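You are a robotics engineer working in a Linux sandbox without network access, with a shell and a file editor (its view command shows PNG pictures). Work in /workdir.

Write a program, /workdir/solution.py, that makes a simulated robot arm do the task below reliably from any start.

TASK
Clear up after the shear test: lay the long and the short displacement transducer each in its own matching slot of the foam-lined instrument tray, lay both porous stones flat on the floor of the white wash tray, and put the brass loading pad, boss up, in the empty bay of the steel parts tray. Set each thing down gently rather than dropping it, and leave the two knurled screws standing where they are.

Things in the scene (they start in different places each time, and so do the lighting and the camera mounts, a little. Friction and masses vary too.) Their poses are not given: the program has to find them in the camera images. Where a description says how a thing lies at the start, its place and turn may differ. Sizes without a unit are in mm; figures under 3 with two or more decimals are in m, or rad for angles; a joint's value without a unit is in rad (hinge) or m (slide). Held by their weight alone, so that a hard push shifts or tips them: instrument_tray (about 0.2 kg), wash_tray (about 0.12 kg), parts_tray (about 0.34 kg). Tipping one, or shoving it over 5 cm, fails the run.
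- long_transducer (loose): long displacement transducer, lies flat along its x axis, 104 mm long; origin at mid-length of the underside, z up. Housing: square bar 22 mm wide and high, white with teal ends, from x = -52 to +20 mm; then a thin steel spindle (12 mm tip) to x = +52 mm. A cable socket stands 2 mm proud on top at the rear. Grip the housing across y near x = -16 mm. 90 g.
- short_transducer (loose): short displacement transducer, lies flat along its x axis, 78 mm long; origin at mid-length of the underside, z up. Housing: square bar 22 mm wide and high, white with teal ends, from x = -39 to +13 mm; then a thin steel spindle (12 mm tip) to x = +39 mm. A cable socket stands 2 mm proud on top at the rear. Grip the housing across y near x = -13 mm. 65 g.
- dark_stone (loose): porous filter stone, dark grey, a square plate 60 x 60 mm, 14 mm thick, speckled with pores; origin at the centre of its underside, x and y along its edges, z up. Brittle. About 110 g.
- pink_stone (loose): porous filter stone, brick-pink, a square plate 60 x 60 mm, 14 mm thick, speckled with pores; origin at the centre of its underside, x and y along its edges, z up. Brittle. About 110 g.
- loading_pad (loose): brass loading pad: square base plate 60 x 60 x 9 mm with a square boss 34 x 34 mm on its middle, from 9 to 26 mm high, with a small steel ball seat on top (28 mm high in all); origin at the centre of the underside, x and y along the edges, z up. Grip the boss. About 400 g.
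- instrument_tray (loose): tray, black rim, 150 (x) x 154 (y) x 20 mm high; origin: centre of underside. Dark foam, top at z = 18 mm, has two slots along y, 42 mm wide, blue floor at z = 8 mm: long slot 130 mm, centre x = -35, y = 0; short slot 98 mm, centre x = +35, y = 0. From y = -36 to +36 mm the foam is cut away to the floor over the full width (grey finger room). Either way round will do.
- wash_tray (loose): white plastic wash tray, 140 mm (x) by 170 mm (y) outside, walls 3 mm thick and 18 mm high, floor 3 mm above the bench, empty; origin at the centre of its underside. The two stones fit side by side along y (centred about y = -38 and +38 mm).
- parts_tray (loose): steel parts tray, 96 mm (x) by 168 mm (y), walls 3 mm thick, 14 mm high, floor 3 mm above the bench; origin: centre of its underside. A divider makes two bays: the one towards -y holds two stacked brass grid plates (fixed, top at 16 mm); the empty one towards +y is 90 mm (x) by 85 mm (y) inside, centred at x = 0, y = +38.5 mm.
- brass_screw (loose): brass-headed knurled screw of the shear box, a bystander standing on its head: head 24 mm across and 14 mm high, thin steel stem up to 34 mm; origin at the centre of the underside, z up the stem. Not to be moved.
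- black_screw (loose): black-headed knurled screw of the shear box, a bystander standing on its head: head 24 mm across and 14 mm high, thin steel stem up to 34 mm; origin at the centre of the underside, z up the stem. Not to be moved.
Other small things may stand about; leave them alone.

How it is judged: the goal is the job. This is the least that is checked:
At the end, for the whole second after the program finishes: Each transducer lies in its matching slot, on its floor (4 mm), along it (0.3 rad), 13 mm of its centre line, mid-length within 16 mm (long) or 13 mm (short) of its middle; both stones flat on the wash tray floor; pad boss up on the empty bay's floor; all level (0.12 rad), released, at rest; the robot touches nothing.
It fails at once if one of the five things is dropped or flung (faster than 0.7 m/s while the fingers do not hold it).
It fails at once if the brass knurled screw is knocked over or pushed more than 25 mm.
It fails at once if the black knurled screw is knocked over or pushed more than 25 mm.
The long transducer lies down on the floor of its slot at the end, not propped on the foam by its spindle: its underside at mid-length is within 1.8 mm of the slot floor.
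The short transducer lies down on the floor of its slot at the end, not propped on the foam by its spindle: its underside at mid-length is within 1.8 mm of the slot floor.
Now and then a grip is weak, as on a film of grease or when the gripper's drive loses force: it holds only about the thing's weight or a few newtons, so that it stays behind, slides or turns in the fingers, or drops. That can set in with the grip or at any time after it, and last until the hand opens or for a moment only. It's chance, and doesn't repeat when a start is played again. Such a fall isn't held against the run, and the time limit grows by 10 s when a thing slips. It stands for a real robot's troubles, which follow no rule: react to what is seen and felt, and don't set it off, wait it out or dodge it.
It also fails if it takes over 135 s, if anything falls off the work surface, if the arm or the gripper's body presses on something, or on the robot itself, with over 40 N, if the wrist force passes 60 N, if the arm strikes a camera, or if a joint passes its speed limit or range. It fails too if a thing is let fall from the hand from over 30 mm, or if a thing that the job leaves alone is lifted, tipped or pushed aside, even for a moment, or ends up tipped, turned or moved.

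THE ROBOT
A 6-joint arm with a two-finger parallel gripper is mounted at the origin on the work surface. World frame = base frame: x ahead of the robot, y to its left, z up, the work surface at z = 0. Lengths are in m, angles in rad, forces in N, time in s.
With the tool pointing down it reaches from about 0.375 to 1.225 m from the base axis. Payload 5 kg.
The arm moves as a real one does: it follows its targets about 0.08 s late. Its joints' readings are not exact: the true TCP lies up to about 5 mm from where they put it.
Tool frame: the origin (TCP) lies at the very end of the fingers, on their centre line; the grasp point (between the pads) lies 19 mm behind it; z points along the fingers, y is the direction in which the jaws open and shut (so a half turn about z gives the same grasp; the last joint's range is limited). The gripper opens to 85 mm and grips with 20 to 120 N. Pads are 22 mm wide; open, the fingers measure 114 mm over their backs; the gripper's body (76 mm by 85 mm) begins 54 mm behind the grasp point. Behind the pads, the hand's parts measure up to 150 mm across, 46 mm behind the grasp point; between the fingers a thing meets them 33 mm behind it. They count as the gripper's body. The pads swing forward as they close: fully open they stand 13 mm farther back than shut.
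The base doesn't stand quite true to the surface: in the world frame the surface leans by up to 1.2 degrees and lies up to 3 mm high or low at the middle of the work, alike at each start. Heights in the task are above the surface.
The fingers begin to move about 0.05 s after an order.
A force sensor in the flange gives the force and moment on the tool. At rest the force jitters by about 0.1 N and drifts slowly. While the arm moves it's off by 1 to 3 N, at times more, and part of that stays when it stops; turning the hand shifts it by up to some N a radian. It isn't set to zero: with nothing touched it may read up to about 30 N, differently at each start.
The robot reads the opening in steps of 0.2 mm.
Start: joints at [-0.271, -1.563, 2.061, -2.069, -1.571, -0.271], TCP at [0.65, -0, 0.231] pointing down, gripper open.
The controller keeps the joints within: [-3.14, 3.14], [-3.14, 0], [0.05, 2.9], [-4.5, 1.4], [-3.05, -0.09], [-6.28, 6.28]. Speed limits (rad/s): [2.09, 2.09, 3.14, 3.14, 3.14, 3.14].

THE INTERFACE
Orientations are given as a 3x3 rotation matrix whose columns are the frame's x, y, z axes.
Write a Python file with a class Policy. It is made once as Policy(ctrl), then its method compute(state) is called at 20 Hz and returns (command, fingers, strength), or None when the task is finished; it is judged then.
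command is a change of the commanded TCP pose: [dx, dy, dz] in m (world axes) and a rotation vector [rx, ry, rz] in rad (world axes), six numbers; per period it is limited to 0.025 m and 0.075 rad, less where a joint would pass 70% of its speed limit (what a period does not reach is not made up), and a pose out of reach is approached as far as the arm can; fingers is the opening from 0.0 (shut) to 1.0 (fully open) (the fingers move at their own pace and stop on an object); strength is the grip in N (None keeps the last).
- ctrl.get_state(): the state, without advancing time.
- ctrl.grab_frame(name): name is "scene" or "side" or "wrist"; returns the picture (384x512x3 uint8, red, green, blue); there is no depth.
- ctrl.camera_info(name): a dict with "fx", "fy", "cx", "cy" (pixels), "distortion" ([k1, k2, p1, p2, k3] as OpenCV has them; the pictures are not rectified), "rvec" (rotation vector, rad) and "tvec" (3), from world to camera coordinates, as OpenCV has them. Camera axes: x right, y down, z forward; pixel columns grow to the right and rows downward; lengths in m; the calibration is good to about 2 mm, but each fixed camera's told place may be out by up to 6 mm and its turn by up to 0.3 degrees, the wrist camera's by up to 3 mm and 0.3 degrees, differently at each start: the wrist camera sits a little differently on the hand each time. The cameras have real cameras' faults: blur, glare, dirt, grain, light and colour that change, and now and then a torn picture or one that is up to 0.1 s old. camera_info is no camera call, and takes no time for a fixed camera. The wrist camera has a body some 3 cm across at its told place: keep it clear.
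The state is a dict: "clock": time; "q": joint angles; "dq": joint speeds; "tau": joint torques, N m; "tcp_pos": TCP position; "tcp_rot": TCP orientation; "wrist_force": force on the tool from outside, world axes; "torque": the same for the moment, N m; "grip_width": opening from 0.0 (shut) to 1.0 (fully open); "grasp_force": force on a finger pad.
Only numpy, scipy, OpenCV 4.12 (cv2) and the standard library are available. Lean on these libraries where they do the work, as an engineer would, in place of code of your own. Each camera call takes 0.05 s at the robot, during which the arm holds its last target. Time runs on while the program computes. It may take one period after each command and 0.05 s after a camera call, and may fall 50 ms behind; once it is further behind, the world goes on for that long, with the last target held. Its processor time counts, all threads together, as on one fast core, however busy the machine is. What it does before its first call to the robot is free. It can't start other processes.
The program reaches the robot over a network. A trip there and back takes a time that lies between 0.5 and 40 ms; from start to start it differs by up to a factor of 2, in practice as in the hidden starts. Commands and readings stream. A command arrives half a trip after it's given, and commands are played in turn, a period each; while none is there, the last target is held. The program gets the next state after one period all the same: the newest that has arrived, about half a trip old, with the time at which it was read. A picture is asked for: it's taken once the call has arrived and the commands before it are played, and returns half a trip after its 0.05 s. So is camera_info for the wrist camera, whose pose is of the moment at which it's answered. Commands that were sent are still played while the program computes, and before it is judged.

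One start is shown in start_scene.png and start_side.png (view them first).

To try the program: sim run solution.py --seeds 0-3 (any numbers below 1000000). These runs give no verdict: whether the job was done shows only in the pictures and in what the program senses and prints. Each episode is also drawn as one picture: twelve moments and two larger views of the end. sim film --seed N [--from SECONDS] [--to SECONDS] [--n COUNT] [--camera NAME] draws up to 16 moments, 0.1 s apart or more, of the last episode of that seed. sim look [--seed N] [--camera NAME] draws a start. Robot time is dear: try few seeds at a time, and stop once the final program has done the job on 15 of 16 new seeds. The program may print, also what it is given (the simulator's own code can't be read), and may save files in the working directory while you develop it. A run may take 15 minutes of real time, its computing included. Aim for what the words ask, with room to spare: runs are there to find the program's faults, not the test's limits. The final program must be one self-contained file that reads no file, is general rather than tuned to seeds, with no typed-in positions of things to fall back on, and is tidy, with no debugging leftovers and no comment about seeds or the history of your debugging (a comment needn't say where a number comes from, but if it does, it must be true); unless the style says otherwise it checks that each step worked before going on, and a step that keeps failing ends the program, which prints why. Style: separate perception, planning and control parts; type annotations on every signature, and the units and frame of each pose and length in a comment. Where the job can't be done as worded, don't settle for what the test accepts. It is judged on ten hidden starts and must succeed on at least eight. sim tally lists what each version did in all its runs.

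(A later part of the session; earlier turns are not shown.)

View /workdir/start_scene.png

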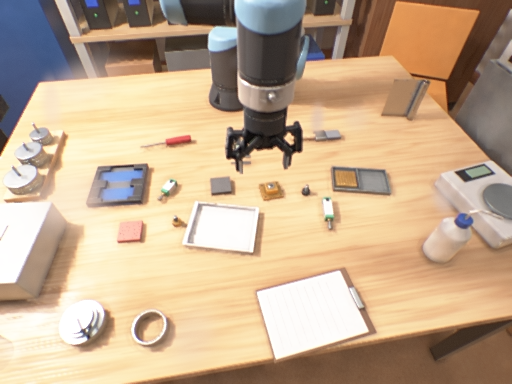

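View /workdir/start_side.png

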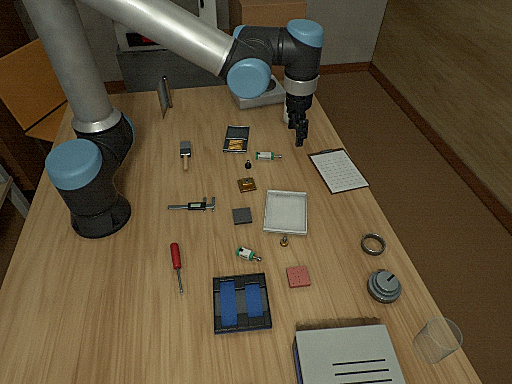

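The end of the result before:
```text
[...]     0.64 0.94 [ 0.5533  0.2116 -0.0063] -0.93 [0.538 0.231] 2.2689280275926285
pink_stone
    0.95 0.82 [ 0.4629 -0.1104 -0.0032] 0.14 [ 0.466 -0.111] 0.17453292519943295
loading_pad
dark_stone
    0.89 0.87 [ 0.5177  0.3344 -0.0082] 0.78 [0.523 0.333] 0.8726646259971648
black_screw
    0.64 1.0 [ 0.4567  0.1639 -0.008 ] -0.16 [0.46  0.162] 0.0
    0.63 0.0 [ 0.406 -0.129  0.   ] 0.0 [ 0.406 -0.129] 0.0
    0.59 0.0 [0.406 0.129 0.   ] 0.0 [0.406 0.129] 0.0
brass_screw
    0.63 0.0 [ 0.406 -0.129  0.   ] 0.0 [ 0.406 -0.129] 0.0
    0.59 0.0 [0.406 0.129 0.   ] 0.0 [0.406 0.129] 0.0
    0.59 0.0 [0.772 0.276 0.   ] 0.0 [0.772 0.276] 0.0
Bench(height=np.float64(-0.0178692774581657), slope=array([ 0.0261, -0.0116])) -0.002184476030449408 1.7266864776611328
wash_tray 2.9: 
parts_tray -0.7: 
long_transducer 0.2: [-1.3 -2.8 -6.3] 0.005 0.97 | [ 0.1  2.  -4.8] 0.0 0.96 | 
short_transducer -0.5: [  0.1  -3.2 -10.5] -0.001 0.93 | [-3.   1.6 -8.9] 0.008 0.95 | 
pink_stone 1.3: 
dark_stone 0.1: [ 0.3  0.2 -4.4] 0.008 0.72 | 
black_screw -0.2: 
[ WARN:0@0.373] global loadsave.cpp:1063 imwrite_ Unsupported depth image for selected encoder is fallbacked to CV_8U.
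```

View /workdir/dev/m.png

View /workdir/dev/f3.png

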